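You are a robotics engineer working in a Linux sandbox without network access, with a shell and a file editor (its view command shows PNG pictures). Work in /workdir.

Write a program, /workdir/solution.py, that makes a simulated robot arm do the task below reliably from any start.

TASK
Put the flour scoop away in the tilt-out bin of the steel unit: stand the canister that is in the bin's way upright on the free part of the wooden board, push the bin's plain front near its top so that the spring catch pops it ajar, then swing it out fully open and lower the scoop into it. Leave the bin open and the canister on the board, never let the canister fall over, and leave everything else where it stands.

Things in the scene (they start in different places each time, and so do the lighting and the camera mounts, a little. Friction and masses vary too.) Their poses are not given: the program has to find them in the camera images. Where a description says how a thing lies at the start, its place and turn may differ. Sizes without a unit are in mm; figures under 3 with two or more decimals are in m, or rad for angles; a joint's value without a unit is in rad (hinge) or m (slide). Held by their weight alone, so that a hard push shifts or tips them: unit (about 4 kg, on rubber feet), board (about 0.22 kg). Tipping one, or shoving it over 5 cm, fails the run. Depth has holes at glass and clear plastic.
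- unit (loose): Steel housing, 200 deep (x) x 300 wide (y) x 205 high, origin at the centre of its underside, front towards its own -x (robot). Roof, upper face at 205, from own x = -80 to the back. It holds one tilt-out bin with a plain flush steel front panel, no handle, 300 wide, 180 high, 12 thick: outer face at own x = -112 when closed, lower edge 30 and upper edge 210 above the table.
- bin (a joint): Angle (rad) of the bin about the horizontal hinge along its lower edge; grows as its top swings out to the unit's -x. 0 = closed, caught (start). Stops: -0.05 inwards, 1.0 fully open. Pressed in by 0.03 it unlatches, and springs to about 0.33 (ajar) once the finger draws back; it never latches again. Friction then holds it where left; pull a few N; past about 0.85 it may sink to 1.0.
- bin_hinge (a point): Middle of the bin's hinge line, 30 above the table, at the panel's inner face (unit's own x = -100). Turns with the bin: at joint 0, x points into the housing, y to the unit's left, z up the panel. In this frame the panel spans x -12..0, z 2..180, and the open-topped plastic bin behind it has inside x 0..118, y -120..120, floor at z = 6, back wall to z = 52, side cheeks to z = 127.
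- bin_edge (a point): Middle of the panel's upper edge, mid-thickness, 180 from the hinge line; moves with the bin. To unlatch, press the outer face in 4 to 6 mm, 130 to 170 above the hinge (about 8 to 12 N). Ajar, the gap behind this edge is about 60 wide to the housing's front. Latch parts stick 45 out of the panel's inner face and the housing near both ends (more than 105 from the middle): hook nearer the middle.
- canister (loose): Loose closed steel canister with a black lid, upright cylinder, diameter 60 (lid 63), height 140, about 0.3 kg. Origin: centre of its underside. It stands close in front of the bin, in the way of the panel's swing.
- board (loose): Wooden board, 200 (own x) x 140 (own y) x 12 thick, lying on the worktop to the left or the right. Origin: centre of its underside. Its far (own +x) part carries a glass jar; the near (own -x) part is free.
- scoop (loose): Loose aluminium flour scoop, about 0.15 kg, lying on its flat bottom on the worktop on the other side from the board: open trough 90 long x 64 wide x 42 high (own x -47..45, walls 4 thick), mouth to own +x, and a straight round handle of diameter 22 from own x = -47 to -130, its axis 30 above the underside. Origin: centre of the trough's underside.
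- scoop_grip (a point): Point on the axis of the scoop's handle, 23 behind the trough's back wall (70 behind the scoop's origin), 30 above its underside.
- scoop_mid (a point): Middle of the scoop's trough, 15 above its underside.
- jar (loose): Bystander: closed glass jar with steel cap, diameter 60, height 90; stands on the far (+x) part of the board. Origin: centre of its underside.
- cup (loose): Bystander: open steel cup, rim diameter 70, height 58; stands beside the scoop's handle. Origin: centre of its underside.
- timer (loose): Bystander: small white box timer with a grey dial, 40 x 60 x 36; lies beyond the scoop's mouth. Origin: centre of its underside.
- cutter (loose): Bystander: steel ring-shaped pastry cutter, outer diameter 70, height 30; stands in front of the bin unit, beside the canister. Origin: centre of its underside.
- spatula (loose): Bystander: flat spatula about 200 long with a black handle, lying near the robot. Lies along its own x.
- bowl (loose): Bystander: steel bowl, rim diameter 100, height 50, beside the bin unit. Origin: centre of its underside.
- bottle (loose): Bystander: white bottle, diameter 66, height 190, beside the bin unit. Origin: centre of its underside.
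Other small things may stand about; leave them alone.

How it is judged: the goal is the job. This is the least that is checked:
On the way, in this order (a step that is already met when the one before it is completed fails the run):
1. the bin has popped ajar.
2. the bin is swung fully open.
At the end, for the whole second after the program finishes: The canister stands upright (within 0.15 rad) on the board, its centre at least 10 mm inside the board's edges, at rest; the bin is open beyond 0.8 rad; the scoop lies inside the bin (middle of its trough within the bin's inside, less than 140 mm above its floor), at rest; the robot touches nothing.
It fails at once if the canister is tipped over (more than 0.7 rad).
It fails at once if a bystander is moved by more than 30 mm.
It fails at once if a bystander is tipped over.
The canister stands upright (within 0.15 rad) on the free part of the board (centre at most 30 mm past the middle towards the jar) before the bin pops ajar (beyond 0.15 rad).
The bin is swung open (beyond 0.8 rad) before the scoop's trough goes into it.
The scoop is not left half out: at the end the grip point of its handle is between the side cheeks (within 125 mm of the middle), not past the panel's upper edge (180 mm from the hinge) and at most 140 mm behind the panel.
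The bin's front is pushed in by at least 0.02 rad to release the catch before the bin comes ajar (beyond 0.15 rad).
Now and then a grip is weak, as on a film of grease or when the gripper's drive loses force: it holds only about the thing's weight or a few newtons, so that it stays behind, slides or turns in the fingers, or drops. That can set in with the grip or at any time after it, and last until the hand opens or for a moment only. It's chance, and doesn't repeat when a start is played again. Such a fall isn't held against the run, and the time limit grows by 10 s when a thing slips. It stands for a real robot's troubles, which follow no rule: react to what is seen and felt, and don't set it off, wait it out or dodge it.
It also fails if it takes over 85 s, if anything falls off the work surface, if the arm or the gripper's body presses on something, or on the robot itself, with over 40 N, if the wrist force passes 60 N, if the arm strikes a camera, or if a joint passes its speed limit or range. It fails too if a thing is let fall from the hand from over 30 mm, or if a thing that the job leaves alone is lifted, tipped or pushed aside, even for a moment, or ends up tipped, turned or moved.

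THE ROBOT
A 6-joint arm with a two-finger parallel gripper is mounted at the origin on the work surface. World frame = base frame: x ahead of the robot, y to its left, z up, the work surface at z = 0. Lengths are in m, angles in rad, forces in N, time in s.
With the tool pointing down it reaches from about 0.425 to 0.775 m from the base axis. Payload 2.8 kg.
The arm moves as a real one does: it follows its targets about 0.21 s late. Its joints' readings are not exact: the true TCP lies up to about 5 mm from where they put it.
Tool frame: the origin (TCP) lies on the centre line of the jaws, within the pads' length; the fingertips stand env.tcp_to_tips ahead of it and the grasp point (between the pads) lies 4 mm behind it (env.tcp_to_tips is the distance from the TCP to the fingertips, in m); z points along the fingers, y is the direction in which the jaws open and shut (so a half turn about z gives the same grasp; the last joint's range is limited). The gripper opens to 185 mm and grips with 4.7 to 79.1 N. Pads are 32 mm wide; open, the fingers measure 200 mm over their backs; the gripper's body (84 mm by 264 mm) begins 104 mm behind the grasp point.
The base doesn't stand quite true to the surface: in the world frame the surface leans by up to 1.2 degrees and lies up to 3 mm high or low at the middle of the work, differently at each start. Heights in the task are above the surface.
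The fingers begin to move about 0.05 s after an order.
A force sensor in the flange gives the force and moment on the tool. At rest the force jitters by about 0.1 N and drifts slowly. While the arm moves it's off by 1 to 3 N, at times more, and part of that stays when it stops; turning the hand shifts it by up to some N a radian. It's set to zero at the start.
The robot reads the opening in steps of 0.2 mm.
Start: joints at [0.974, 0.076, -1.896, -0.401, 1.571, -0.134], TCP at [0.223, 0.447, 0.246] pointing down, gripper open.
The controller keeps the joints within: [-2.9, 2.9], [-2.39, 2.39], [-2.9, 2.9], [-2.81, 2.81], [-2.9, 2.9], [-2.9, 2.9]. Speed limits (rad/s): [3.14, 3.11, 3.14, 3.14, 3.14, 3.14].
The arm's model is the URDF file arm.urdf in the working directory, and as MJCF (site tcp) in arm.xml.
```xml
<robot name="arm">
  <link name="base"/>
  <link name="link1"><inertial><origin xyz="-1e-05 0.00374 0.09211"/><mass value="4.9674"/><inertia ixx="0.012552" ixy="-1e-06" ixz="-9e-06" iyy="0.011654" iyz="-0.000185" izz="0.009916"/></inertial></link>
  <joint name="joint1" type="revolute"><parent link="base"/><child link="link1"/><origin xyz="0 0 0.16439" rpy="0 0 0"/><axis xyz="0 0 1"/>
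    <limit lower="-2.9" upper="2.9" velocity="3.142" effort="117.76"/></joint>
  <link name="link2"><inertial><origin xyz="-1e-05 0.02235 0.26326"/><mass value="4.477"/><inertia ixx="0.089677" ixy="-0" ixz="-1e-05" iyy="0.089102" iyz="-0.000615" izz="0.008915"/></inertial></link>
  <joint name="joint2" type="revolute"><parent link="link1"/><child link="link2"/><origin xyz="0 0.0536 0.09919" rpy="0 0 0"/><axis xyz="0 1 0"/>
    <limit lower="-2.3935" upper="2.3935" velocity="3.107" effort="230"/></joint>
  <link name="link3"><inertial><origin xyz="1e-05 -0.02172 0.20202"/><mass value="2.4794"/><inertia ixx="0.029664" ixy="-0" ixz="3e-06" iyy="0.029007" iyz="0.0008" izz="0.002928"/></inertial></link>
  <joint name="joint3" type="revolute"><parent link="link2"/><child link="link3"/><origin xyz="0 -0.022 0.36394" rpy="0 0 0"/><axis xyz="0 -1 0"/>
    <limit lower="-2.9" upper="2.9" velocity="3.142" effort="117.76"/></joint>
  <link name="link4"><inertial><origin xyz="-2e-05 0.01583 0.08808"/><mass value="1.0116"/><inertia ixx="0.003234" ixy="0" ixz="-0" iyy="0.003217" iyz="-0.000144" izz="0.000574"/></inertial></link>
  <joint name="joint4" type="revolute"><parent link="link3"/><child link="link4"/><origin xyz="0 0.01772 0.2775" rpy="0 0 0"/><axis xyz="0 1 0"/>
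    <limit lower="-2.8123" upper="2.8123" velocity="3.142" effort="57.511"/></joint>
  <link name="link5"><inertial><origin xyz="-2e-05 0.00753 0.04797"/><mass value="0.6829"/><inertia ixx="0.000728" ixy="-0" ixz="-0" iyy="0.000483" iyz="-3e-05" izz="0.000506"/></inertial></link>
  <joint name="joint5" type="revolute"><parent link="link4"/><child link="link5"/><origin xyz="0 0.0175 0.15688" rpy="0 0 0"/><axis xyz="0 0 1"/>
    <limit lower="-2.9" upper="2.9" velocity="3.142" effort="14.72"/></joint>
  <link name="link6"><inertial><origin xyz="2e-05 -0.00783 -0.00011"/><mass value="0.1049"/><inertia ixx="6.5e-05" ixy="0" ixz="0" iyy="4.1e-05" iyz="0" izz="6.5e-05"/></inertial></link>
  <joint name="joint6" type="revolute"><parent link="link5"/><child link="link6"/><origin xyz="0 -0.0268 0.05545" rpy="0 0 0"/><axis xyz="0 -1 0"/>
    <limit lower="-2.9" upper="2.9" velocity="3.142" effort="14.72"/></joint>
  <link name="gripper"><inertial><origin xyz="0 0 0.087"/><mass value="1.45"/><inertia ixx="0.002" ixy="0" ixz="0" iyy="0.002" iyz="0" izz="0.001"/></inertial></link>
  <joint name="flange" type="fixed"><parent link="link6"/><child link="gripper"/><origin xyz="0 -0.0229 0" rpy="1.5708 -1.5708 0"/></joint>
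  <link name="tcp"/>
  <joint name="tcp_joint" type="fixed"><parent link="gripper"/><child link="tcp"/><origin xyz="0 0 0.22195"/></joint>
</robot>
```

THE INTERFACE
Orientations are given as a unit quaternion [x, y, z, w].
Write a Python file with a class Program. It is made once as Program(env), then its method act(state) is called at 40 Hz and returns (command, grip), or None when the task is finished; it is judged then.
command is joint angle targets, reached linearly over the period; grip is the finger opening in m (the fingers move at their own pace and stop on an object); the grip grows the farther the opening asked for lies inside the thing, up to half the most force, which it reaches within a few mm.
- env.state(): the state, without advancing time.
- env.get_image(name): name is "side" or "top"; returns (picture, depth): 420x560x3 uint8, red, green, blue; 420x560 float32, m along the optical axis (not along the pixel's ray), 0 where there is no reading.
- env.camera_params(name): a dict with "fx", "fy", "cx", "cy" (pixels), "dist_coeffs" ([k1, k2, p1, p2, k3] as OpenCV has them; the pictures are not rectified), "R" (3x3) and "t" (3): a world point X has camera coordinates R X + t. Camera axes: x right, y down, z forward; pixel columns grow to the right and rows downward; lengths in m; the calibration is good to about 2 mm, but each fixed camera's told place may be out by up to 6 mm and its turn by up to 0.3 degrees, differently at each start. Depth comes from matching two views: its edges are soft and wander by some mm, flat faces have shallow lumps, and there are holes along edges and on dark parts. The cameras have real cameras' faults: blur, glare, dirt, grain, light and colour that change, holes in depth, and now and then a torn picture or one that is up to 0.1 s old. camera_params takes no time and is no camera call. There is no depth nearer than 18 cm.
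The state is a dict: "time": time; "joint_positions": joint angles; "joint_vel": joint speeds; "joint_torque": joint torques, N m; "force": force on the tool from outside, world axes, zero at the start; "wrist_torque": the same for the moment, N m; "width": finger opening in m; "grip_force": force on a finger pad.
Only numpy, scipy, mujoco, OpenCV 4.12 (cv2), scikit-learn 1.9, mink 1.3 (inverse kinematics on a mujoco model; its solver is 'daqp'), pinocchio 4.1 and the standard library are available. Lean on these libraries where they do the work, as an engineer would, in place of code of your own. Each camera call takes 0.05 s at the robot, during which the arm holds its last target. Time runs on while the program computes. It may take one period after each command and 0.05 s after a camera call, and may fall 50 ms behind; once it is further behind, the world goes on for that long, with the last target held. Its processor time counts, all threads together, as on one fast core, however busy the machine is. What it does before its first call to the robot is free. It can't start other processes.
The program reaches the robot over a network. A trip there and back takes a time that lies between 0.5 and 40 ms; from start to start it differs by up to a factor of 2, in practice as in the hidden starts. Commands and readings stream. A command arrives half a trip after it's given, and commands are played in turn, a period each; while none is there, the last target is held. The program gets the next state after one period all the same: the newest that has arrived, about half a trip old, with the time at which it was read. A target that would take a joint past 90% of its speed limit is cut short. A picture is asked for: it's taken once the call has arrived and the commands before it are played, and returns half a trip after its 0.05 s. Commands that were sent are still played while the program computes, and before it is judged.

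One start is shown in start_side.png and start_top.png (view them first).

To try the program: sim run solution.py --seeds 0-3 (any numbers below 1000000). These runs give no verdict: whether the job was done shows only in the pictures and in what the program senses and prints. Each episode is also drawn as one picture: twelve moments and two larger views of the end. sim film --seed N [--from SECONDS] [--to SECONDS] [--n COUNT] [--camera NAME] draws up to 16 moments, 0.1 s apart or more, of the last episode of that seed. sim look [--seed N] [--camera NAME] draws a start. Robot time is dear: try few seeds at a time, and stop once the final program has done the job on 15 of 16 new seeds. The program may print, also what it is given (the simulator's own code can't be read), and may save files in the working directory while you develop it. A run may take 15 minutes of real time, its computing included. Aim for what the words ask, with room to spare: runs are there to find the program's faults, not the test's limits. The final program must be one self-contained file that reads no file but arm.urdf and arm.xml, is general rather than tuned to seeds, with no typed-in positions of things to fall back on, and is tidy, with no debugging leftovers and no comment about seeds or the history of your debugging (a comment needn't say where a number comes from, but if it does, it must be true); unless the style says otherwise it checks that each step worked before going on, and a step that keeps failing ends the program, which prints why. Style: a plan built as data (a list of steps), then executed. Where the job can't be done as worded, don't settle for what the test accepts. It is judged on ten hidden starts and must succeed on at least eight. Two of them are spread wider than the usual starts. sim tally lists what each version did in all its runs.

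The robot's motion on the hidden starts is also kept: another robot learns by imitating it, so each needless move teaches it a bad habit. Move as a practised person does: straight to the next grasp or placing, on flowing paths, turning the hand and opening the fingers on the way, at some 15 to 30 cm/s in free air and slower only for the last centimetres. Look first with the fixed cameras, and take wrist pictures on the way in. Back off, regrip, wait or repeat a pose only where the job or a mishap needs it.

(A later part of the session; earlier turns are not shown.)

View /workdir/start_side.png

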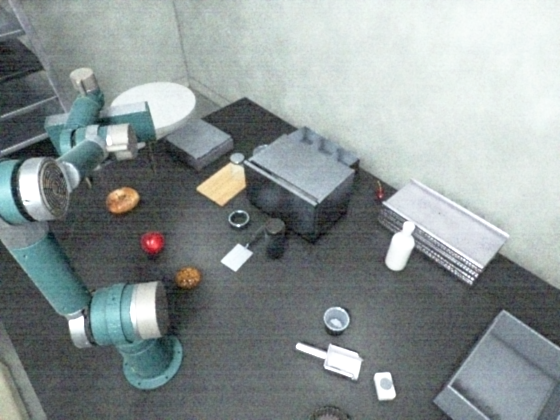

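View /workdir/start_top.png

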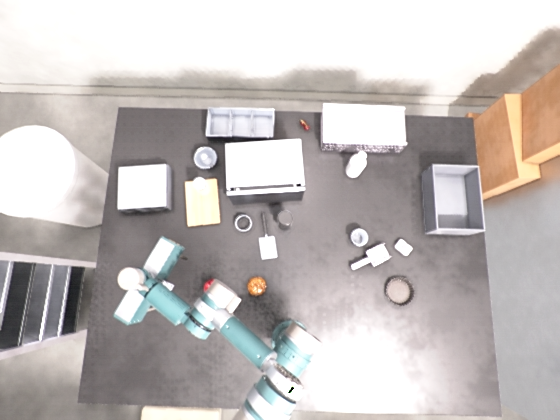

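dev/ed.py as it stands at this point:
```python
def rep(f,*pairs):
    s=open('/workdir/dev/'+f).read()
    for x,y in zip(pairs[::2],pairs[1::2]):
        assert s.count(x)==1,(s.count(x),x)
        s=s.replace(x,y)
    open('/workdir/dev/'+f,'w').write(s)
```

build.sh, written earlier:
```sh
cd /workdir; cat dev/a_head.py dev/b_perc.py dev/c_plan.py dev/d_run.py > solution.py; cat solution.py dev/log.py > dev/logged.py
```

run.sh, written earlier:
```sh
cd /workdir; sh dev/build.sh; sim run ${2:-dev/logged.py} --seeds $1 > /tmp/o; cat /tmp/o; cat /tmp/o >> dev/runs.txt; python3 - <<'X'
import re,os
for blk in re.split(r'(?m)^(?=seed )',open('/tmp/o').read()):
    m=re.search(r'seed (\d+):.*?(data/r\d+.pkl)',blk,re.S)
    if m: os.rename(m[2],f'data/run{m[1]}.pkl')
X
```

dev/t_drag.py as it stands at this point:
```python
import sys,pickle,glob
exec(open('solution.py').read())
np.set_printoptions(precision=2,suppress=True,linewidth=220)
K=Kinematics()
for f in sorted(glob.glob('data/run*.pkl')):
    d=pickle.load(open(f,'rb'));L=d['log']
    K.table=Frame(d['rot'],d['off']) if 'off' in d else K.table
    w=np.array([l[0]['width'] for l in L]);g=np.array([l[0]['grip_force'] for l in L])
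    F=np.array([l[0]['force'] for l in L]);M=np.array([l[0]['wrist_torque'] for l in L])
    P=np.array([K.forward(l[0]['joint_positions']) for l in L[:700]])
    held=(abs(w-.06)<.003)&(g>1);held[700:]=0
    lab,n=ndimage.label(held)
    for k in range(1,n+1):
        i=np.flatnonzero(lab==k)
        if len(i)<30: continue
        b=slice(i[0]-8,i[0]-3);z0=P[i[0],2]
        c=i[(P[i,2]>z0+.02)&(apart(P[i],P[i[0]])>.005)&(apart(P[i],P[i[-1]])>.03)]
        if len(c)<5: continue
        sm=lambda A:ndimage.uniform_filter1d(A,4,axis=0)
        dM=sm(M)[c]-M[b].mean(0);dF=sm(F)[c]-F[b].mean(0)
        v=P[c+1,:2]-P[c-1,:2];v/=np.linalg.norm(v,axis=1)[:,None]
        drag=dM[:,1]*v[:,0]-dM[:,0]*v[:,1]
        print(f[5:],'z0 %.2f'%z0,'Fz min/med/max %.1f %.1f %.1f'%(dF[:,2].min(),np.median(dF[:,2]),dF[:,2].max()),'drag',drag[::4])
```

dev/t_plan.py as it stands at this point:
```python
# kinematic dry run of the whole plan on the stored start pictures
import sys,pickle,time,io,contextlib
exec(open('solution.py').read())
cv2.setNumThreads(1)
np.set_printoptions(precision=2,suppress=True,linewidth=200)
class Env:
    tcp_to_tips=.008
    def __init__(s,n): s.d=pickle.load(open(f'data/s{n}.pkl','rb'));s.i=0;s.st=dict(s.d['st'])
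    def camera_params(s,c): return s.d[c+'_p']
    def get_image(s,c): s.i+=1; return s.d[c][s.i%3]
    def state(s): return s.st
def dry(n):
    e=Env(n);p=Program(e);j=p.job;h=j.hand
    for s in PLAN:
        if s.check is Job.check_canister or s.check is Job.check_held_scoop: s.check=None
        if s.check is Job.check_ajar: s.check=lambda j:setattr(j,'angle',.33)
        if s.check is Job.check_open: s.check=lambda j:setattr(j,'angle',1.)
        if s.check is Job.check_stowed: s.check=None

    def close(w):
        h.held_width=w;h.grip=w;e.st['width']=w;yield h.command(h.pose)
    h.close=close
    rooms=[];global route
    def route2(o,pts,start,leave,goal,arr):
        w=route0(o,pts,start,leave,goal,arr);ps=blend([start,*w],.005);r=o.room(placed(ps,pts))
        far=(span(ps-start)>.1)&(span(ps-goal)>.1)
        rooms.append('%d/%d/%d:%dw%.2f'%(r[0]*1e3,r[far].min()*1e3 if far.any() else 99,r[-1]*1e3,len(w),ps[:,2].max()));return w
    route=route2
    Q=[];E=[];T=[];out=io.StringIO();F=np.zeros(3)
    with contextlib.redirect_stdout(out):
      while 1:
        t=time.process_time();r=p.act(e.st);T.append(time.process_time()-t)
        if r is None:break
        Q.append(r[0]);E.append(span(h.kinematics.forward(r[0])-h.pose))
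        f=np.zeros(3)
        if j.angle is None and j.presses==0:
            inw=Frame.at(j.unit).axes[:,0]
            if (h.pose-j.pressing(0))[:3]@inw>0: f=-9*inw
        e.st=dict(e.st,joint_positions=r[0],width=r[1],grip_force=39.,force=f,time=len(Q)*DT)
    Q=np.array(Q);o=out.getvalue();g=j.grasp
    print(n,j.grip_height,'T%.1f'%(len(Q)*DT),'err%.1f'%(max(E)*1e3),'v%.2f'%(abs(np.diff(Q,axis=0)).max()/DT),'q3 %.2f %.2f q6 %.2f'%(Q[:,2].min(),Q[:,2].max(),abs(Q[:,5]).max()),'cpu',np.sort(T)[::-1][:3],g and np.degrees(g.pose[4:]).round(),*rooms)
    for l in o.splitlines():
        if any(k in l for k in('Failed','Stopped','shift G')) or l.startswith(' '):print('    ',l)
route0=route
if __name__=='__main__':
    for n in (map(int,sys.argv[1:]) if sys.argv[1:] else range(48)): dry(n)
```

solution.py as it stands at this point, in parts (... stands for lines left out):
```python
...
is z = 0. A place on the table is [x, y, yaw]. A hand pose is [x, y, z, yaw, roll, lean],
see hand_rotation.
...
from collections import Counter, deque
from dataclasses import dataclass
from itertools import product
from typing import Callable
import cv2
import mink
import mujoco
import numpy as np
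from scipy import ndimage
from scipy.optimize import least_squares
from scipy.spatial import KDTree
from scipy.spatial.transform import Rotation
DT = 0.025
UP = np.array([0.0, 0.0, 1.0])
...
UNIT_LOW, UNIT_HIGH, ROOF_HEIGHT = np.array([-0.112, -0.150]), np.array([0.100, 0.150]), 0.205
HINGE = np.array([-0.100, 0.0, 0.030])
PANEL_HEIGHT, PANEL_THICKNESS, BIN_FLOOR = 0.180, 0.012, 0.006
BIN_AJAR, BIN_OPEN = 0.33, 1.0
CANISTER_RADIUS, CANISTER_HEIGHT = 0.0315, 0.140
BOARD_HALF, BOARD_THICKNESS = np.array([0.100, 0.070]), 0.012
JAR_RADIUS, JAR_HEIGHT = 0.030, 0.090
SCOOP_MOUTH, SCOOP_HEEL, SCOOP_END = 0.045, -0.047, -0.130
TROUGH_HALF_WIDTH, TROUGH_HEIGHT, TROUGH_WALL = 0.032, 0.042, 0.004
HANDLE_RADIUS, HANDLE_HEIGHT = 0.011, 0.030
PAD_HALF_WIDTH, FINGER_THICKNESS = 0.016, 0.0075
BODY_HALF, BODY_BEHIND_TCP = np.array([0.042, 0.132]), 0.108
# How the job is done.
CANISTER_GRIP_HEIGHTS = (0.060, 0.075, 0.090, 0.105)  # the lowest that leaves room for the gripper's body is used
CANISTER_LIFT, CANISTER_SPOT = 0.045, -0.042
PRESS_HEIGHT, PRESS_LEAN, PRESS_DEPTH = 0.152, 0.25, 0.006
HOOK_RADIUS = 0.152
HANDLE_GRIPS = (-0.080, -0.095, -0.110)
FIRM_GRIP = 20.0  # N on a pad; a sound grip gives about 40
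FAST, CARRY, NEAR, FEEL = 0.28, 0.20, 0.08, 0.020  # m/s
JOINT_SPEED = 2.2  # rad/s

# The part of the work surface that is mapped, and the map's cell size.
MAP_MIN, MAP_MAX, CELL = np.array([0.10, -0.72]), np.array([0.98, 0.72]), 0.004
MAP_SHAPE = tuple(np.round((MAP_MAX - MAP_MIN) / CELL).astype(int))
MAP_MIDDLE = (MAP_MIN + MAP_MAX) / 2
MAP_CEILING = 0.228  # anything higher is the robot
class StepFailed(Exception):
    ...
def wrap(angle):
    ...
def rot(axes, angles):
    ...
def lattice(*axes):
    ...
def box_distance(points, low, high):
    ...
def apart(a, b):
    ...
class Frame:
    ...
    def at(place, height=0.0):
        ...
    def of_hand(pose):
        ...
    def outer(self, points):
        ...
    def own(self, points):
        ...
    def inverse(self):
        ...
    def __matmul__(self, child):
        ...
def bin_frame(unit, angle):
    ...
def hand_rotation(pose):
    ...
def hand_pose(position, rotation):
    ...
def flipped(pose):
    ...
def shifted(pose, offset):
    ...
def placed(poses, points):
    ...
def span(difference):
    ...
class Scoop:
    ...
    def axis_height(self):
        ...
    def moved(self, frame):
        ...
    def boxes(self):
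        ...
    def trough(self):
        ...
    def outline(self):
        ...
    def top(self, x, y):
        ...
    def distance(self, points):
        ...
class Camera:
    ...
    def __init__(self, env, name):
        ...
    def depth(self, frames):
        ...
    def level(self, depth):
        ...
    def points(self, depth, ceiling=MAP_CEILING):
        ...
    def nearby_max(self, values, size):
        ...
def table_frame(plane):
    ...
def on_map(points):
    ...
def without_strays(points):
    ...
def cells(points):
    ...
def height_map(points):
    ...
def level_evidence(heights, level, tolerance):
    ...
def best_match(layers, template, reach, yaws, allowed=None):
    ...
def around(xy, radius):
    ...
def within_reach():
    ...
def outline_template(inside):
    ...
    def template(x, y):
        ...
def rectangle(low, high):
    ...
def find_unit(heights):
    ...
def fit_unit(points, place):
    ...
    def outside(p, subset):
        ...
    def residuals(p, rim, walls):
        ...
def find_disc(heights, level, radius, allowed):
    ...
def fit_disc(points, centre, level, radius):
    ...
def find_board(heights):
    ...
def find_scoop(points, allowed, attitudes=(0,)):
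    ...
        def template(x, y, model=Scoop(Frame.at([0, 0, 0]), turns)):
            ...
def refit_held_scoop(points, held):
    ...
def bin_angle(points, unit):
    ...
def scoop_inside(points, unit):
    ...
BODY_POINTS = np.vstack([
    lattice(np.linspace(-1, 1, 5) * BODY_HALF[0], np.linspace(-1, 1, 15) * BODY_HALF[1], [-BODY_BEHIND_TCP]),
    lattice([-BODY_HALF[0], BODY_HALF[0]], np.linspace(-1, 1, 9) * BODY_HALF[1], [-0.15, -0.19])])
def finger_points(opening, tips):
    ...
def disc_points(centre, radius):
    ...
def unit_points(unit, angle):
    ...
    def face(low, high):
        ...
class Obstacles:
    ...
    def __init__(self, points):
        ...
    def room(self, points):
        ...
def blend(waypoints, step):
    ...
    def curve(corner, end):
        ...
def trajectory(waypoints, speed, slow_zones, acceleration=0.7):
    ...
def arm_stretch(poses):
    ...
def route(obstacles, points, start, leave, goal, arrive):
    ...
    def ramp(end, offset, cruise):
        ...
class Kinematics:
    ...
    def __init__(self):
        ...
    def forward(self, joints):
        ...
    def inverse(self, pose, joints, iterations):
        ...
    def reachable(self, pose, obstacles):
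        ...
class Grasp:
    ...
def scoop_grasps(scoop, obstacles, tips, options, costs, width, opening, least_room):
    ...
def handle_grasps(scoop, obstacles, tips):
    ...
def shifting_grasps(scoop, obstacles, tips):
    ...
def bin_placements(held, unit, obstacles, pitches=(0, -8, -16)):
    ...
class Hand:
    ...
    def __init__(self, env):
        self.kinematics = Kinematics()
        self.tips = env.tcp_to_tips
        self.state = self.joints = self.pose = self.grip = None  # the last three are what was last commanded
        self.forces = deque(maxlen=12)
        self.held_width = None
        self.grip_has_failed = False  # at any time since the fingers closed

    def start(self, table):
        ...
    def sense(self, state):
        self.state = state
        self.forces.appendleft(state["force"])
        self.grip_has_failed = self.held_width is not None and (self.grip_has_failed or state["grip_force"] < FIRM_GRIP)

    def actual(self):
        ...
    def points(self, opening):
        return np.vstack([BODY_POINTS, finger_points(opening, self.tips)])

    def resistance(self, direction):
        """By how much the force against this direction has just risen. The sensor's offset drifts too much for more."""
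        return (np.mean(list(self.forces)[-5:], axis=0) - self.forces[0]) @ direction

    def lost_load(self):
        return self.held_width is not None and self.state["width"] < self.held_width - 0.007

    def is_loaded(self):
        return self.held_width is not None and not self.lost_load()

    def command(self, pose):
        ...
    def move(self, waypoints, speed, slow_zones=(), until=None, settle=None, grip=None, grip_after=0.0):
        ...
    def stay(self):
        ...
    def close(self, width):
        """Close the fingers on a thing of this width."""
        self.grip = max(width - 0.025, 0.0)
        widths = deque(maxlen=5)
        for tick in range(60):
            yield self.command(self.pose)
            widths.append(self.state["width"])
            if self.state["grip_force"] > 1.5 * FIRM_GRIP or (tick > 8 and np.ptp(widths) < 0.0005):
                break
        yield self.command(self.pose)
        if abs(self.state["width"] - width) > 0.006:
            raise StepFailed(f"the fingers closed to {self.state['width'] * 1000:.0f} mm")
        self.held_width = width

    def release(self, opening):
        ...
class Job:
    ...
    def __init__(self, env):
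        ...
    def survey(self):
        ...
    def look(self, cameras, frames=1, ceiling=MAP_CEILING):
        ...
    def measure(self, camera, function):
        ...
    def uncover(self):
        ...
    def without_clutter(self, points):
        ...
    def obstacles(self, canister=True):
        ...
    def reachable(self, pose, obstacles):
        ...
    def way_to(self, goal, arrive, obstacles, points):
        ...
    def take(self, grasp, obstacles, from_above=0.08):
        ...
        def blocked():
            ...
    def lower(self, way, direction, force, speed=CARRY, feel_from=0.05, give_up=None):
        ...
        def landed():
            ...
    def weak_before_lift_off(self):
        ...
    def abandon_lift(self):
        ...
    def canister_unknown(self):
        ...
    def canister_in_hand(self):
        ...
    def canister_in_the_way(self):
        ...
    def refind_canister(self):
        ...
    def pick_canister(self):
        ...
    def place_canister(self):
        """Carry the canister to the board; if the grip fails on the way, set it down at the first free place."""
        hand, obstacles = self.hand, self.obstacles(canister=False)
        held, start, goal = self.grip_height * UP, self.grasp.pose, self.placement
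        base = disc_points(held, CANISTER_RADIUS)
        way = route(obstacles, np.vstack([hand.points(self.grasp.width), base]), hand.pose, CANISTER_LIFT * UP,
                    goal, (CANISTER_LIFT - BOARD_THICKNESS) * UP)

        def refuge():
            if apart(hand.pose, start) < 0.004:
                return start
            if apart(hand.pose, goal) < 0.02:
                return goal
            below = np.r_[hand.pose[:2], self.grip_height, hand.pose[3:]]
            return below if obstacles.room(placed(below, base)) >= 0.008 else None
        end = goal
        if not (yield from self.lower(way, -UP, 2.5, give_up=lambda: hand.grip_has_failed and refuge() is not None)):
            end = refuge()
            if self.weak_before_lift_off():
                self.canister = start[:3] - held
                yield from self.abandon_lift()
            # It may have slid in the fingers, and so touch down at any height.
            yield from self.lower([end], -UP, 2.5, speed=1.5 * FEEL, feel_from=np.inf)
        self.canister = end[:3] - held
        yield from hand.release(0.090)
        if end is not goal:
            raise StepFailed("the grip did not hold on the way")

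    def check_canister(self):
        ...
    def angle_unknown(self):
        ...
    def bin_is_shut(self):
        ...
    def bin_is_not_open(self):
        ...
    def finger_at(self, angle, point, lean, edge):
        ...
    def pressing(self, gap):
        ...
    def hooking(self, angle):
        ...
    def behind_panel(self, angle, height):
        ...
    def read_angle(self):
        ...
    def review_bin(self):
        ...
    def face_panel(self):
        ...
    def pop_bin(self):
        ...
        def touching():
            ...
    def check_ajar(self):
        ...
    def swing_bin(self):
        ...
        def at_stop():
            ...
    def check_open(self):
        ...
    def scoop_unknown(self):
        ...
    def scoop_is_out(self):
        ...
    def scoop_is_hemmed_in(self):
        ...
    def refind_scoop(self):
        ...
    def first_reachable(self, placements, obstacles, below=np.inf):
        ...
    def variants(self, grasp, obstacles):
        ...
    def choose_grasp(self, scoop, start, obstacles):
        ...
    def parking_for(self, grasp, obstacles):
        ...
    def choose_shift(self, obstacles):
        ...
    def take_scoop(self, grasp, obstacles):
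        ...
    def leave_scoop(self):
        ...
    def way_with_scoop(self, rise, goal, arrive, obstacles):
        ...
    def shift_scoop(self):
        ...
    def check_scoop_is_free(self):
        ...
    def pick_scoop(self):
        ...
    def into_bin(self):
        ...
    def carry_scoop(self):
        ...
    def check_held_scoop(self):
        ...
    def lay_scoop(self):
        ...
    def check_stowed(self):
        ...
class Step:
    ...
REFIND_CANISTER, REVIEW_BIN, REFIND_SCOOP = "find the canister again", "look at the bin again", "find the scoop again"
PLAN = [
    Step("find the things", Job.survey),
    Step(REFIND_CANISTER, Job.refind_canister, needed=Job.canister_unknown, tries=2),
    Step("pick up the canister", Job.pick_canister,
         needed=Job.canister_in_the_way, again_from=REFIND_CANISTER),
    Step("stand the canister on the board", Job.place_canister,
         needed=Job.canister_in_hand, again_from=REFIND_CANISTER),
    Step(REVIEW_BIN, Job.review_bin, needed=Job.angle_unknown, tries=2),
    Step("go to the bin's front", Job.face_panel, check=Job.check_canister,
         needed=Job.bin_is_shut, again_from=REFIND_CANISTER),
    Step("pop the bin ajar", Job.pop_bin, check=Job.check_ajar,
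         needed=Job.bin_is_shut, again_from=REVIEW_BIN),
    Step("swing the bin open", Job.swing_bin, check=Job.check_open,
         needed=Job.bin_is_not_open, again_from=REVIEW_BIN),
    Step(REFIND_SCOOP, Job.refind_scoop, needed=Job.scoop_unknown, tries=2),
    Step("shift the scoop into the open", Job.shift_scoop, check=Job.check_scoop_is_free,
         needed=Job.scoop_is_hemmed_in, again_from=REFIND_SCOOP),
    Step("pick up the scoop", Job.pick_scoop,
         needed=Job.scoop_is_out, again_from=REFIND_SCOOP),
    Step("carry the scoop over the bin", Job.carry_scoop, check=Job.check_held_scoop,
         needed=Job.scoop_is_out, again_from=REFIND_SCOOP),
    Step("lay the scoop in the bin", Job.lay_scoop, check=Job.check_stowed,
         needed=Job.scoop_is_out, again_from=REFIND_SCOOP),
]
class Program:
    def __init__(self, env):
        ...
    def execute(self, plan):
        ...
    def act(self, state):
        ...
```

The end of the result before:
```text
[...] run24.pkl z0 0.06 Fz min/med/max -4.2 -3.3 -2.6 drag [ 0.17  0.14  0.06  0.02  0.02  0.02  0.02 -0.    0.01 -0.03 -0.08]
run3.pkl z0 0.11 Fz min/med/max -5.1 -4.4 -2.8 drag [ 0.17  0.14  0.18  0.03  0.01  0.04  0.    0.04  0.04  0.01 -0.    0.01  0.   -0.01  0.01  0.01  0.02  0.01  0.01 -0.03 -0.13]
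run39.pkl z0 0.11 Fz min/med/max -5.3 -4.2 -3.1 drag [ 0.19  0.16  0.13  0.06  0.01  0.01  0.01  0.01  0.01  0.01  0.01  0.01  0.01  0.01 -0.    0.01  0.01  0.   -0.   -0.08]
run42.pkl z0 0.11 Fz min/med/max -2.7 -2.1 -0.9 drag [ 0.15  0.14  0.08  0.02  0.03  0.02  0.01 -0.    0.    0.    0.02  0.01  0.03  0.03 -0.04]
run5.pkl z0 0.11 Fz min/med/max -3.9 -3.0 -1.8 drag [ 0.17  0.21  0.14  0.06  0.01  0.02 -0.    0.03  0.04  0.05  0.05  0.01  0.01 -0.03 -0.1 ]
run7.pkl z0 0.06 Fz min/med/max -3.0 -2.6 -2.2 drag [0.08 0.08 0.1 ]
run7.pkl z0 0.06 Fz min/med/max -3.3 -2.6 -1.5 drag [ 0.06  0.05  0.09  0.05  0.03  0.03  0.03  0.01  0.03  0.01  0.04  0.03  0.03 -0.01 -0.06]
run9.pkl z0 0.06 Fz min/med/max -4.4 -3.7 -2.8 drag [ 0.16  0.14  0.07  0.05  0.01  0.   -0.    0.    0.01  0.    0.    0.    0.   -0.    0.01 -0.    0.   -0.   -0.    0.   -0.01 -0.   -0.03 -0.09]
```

```bash
cd /workdir && python3 - <<'X'
import sys,re;sys.path.insert(0,'dev')
from ed import rep
rep('d_run.py','''        self.forces = deque(maxlen=12)
        self.held_width = None
''','''        self.forces, self.torques = deque(maxlen=12), deque(maxlen=4)
        self.held_width = self.unloaded_torque = None
''','''        self.forces.appendleft(state["force"])
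''','''        self.forces.appendleft(state["force"])
        self.torques.appendleft(state["wrist_torque"])
''','''    def lost_load(self):''','''    def drag(self):
        """The wrist moment against the hand's travel over the table. It fades out at low speed."""
        axis = np.cross(UP, (self.pose - self.actual())[:3])
        return (np.mean(self.torques, axis=0) - self.unloaded_torque) @ axis / max(np.linalg.norm(axis), 0.02)

    def lost_load(self):''','''        self.grip = max(width - 0.025, 0.0)
''','''        self.grip, self.unloaded_torque = max(width - 0.025, 0.0), np.mean(self.torques, axis=0)
''','''        def refuge():
''','''        def refuge():
            """Where to set the canister down at once; None to carry on."""
            if hand.drag() > SCRAPING:
                return np.r_[hand.actual()[:2], start[2:]]
            if not hand.grip_has_failed:
                return None
''','below = np.r_[hand.pose[:2], self.grip_height, hand.pose[3:]]','below = np.r_[hand.pose[:2], start[2:]]',
'give_up=lambda: hand.grip_has_failed and refuge() is not None','give_up=lambda: refuge() is not None')
rep('a_head.py','''FAST, CARRY''','''SCRAPING = 0.30  # N m of drag from a canister that has slid down to the table; speeding up gives about 0.2
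FAST, CARRY''')
X
sed -n '/def place_canister/,/def check_canister/p' dev/d_run.py
sh dev/build.sh
cat > dev/t_drag2.py <<'X'
import sys,pickle,glob
exec(open('solution.py').read())
np.set_printoptions(precision=2,suppress=True,linewidth=220)
K=Kinematics()
for f in sorted(glob.glob('data/run*.pkl')):
    d=pickle.load(open(f,'rb'));L=d['log'][:600];K.table=Frame(d['rot'],d['off'])
    M=np.array([l[0]['wrist_torque'] for l in L]);out=[];base=None
    for i in range(5,len(L)-1):
        if L[i][1] is None or L[i-1][1] is None: continue
        if abs(L[i][1][1]-.035)<1e-6 and abs(L[i-1][1][1]-.035)>1e-6: base=M[i-3:i+1].mean(0);out.append([])
        if base is not None and abs(L[i][1][1]-.035)<1e-6 and L[i][0]['width']<.063:
            ax=np.cross(UP,(L[i-1][2]-K.forward(L[i][0]['joint_positions']))[:3])
            out[-1].append((M[i-3:i+1].mean(0)-base)@ax/max(np.linalg.norm(ax),.02))
    print(f,[round(max(o),2) for o in out if o])
X
python3 dev/t_drag2.py
echo '{24:[(0.060,0.0,5,-0.0602)], 9:[(0.060,0.0,5,-0.0600)]}' > dev/inject.txt; cat dev/logged.py dev/inject.py > dev/x.py; sh dev/run.sh 9,24 dev/x.py
```

```text
    def place_canister(self):
        """Carry the canister to the board; if the grip fails on the way, set it down at the first free place."""
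        hand, obstacles = self.hand, self.obstacles(canister=False)
        held, start, goal = self.grip_height * UP, self.grasp.pose, self.placement
        base = disc_points(held, CANISTER_RADIUS)
        way = route(obstacles, np.vstack([hand.points(self.grasp.width), base]), hand.pose, CANISTER_LIFT * UP,
                    goal, (CANISTER_LIFT - BOARD_THICKNESS) * UP)

        def refuge():
            """Where to set the canister down at once; None to carry on."""
            if hand.drag() > SCRAPING:
                return np.r_[hand.actual()[:2], start[2:]]
            if not hand.grip_has_failed:
                return None
            if apart(hand.pose, start) < 0.004:
                return start
            if apart(hand.pose, goal) < 0.02:
                return goal
            below = np.r_[hand.pose[:2], start[2:]]
            return below if obstacles.room(placed(below, base)) >= 0.008 else None
        end = goal
        if not (yield from self.lower(way, -UP, 2.5, give_up=lambda: refuge() is not None)):
            end = refuge()
            if self.weak_before_lift_off():
                self.canister = start[:3] - held
                yield from self.abandon_lift()
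            # It may have slid in the fingers, and so touch down at any height.
            yield from self.lower([end], -UP, 2.5, speed=1.5 * FEEL, feel_from=np.inf)
        self.canister = end[:3] - held
        yield from hand.release(0.090)
        if end is not goal:
            raise StepFailed("the grip did not hold on the way")

    def check_canister(self):
data/run0.pkl [np.float64(0.11)]
data/run1.pkl [np.float64(0.1)]
data/run11.pkl [np.float64(0.15)]
data/run14.pkl [np.float64(0.16)]
data/run2.pkl [np.float64(0.12)]
data/run22.pkl [np.float64(0.22)]
data/run24.pkl [np.float64(0.16)]
data/run3.pkl [np.float64(-0.0), np.float64(0.2)]
data/run39.pkl [np.float64(0.21)]
data/run42.pkl [np.float64(0.15)]
data/run5.pkl [np.float64(0.24)]
data/run7.pkl [np.float64(0.11), np.float64(0.14)]
data/run9.pkl [np.float64(0.15)]
seed 9: ran (25.92 s, 0.34 s of it while the program computed)
  peaks (forces smoothed over 0.04 s; joint_speed as a share of its limit): {'wrist_N': 12.21, 'joint_speed': 0.46}
  printed:
    Done: the canister is on the board and the scoop lies in the open bin.
    data/r1799223482653906679.pkl
seed 24: ran (24.78 s, 0.4 s of it while the program computed)
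  peaks (forces smoothed over 0.04 s; joint_speed as a share of its limit): {'wrist_N': 12.08, 'joint_speed': 0.34}
  printed:
    Done: the canister is on the board and the scoop lies in the open bin.
    data/r1799223482648898925.pkl
seed 9 drawn, picture: /workdir/pics/film_83_9.png
seed 24 drawn, picture: /workdir/pics/film_83_24.png
2 run
```

```bash
cd /workdir && echo '{24:[(0.060,0.0,5,-0.0612)], 9:[(0.060,0.0,5,-0.0612)]}' > dev/inject.txt; sh dev/run.sh 9,24 dev/x.py; python3 dev/t_drag.py | grep -E "run(9|24)"; python3 dev/plot.py 9 4 10
```

```text
seed 9: ran (29.89 s, 0.33 s of it while the program computed)
  peaks (forces smoothed over 0.04 s; joint_speed as a share of its limit): {'wrist_N': 14.19, 'joint_speed': 0.46}
  printed:
    Failed to stand the canister on the board: the grip did not hold on the way. Trying again.
    Done: the canister is on the board and the scoop lies in the open bin.
    data/r1799223514681040956.pkl
seed 24: ran (37.43 s, 0.46 s of it while the program computed)
  peaks (forces smoothed over 0.04 s; joint_speed as a share of its limit): {'wrist_N': 12.61, 'joint_speed': 0.37}
  printed:
    Failed to go to the bin's front: the canister is not standing on the free part of the board. Trying again.
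    Failed to stand the canister on the board: the grip was weak. Trying again.
    Done: the canister is on the board and the scoop lies in the open bin.
    data/r1799223514681095366.pkl
seed 9 drawn, picture: /workdir/pics/film_85_9.png
seed 24 drawn, picture: /workdir/pics/film_85_24.png
2 run
run24.pkl z0 0.06 Fz min/med/max -1.6 -0.8 0.0 drag [ 0.24  0.19  0.12  0.09  0.07  0.07  0.06  0.02  0.01 -0.01 -0.05]
run24.pkl z0 0.06 Fz min/med/max -3.2 -2.5 -1.4 drag [ 0.17  0.12  0.05  0.01 -0.01 -0.08]
run9.pkl z0 0.06 Fz min/med/max -2.5 -1.3 3.4 drag [ 0.27  0.2   0.15  0.17  0.21  0.12  0.11  0.11  0.11  0.18  0.22  0.14  0.11  0.11  0.11  0.1   0.11  0.1   0.09  0.1   0.36  0.14 -0.42]
run9.pkl z0 0.06 Fz min/med/max -2.6 -2.0 -1.2 drag [ 0.15  0.08  0.01 -0.08]
```

View /workdir/pics/plot.png

View /workdir/pics/film_85_24.png

View /workdir/pics/film_85_9.png

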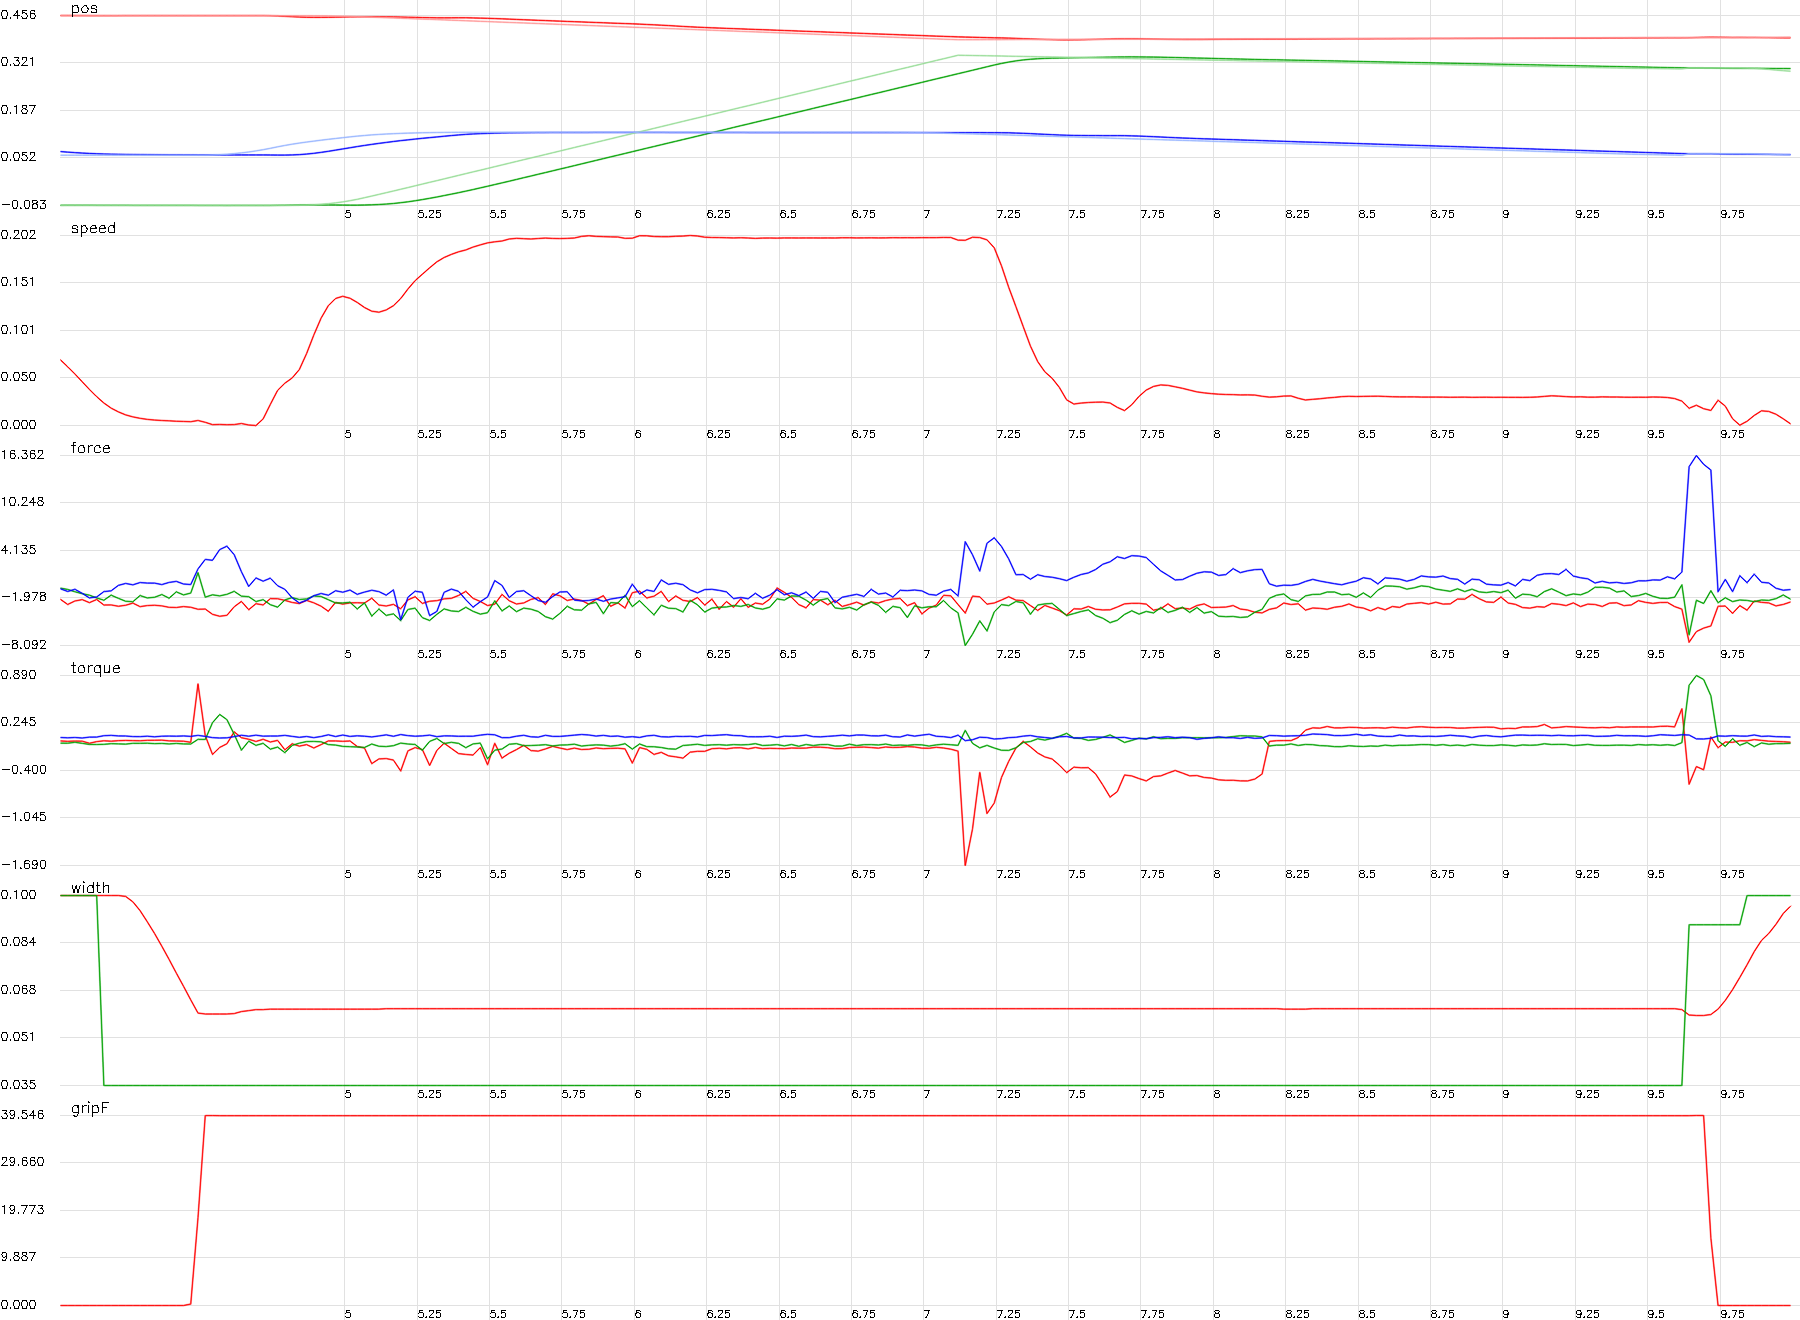

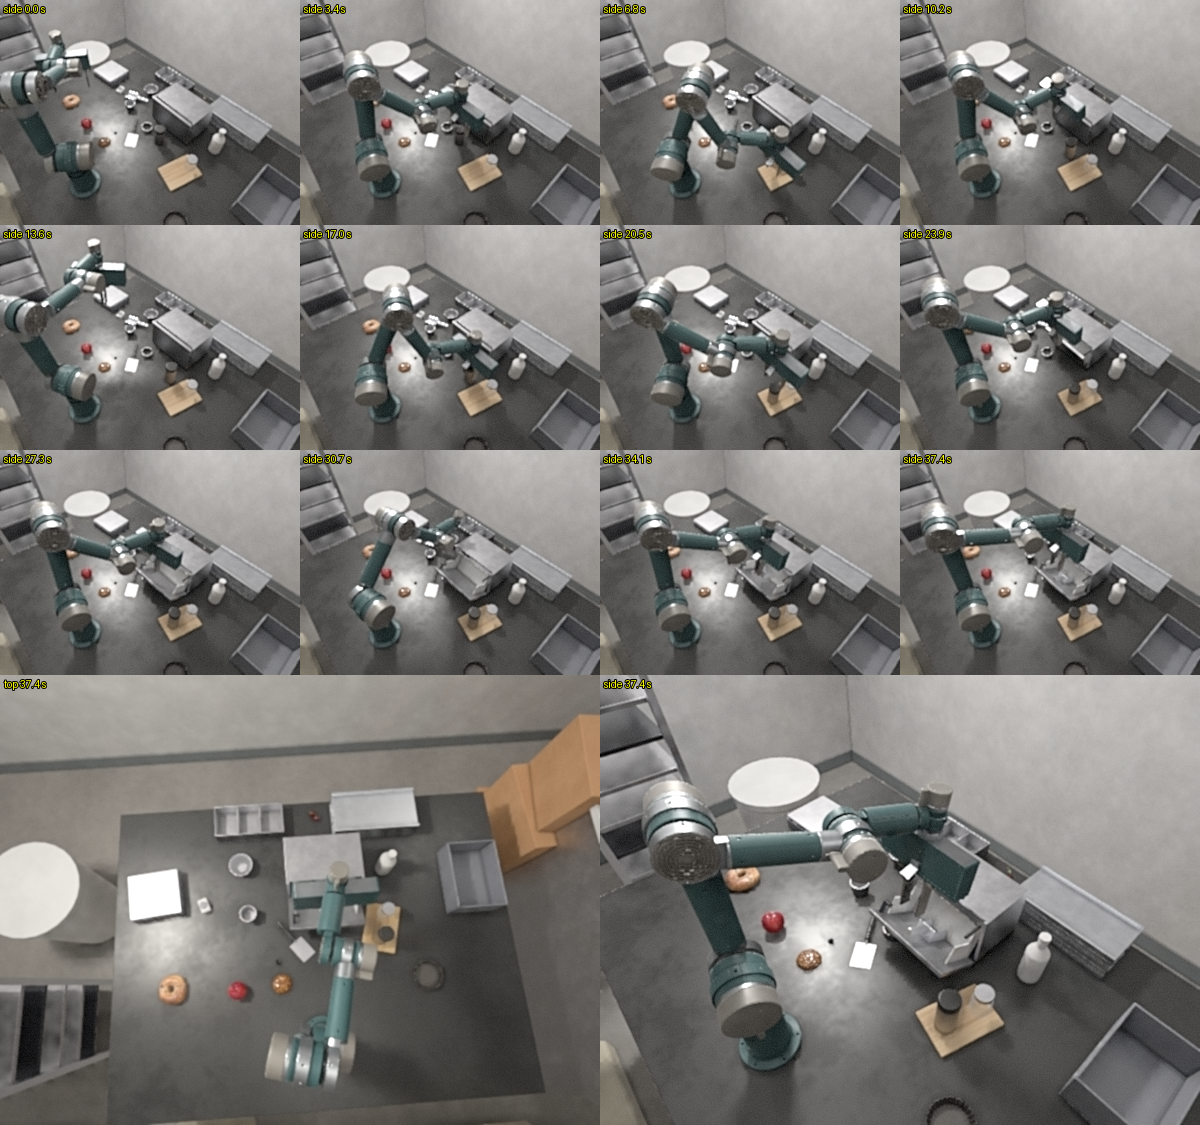

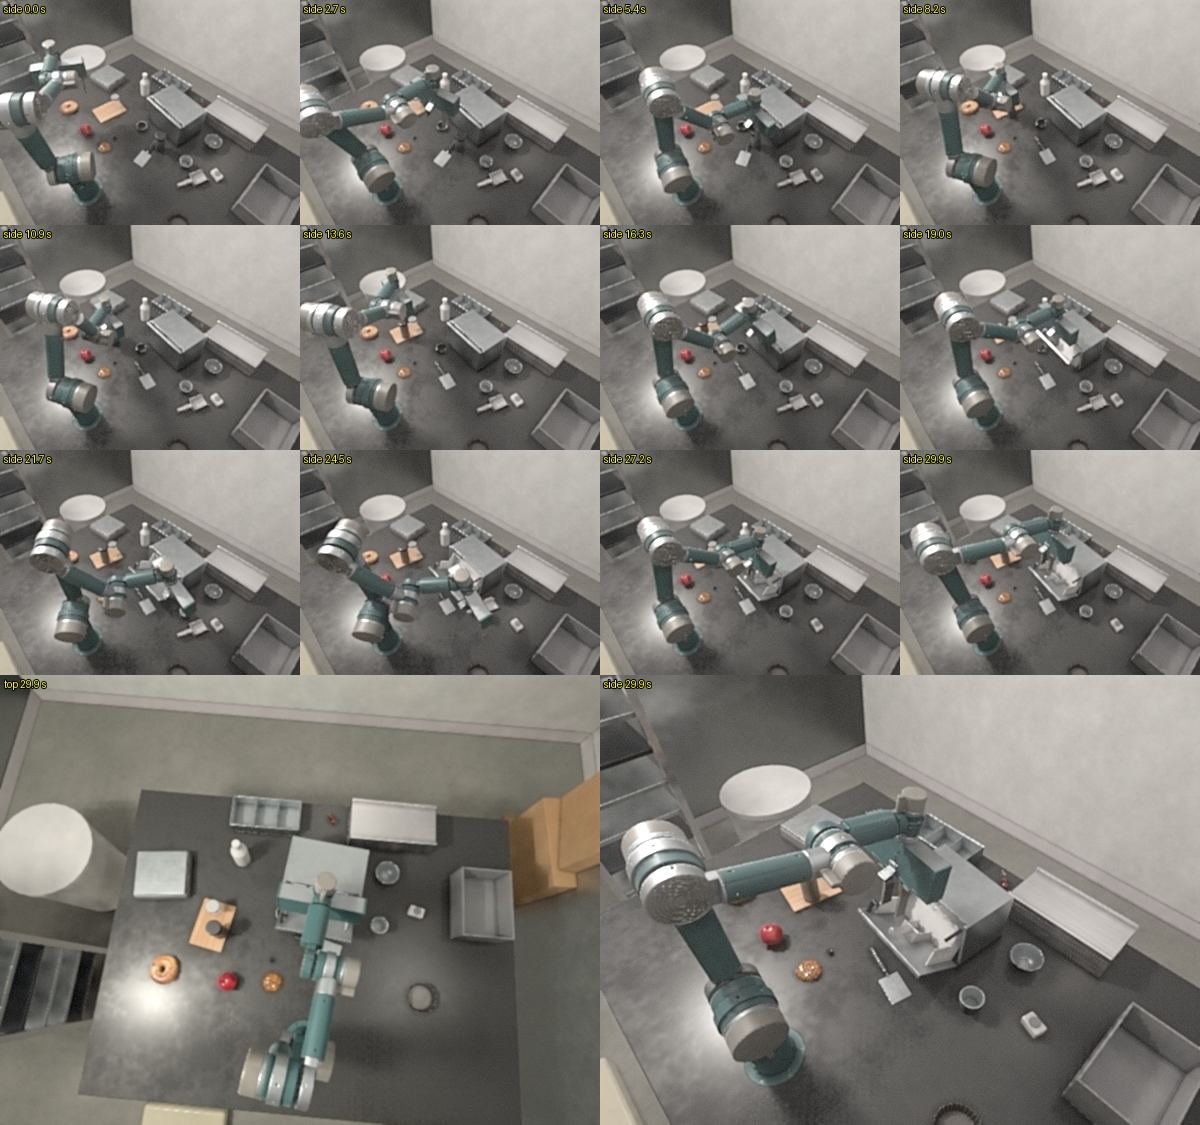

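```bash
cd /workdir && python3 - <<'X'
import sys,re;sys.path.insert(0,'dev')
from ed import rep
rep('a_head.py','SCRAPING = 0.30  # N m of drag from a canister that has slid down to the table; speeding up gives about 0.2',
'SNAGGED = 0.40  # N m of drag when a canister that has slid down meets something; speeding up gives about 0.2')
rep('d_run.py','> SCRAPING','> SNAGGED')
X
sed -i 's/        h.held_width=w;h.grip=w/        h.unloaded_torque=np.mean(h.torques,axis=0);h.held_width=w;h.grip=w/' dev/t_plan.py
sh dev/build.sh; md5sum solution.py; sh dev/run.sh 108-111 solution.py
```

```text
3e2c8abda4b1f390cd1178253ba88aeb  solution.py
seed 108: ran (25.97 s, 0.35 s of it while the program computed)
  peaks (forces smoothed over 0.04 s; joint_speed as a share of its limit): {'wrist_N': 12.85, 'joint_speed': 0.6}
  printed:
    Failed to stand the canister on the board: the grip was weak. Trying again.
    Failed to carry the scoop over the bin: the grip was weak. Trying again.
    Done: the canister is on the board and the scoop lies in the open bin.
seed 109: ran (24.91 s, 0.36 s of it while the program computed)
  peaks (forces smoothed over 0.04 s; joint_speed as a share of its limit): {'wrist_N': 12.58, 'joint_speed': 0.55}
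  printed:
    Done: the canister is on the board and the scoop lies in the open bin.
seed 110: ran (25.76 s, 0.36 s of it while the program computed)
  peaks (forces smoothed over 0.04 s; joint_speed as a share of its limit): {'wrist_N': 12.57, 'joint_speed': 0.48}
  printed:
    Done: the canister is on the board and the scoop lies in the open bin.
seed 111: ran (25.85 s, 0.36 s of it while the program computed)
  peaks (forces smoothed over 0.04 s; joint_speed as a share of its limit): {'wrist_N': 12.32, 'joint_speed': 0.69}
  printed:
    Done: the canister is on the board and the scoop lies in the open bin.
seed 108 drawn, picture: /workdir/pics/film_89_108.png
seed 109 drawn, picture: /workdir/pics/film_89_109.png
seed 110 drawn, picture: /workdir/pics/film_89_110.png
seed 111 drawn, picture: /workdir/pics/film_89_111.png
4 run
```

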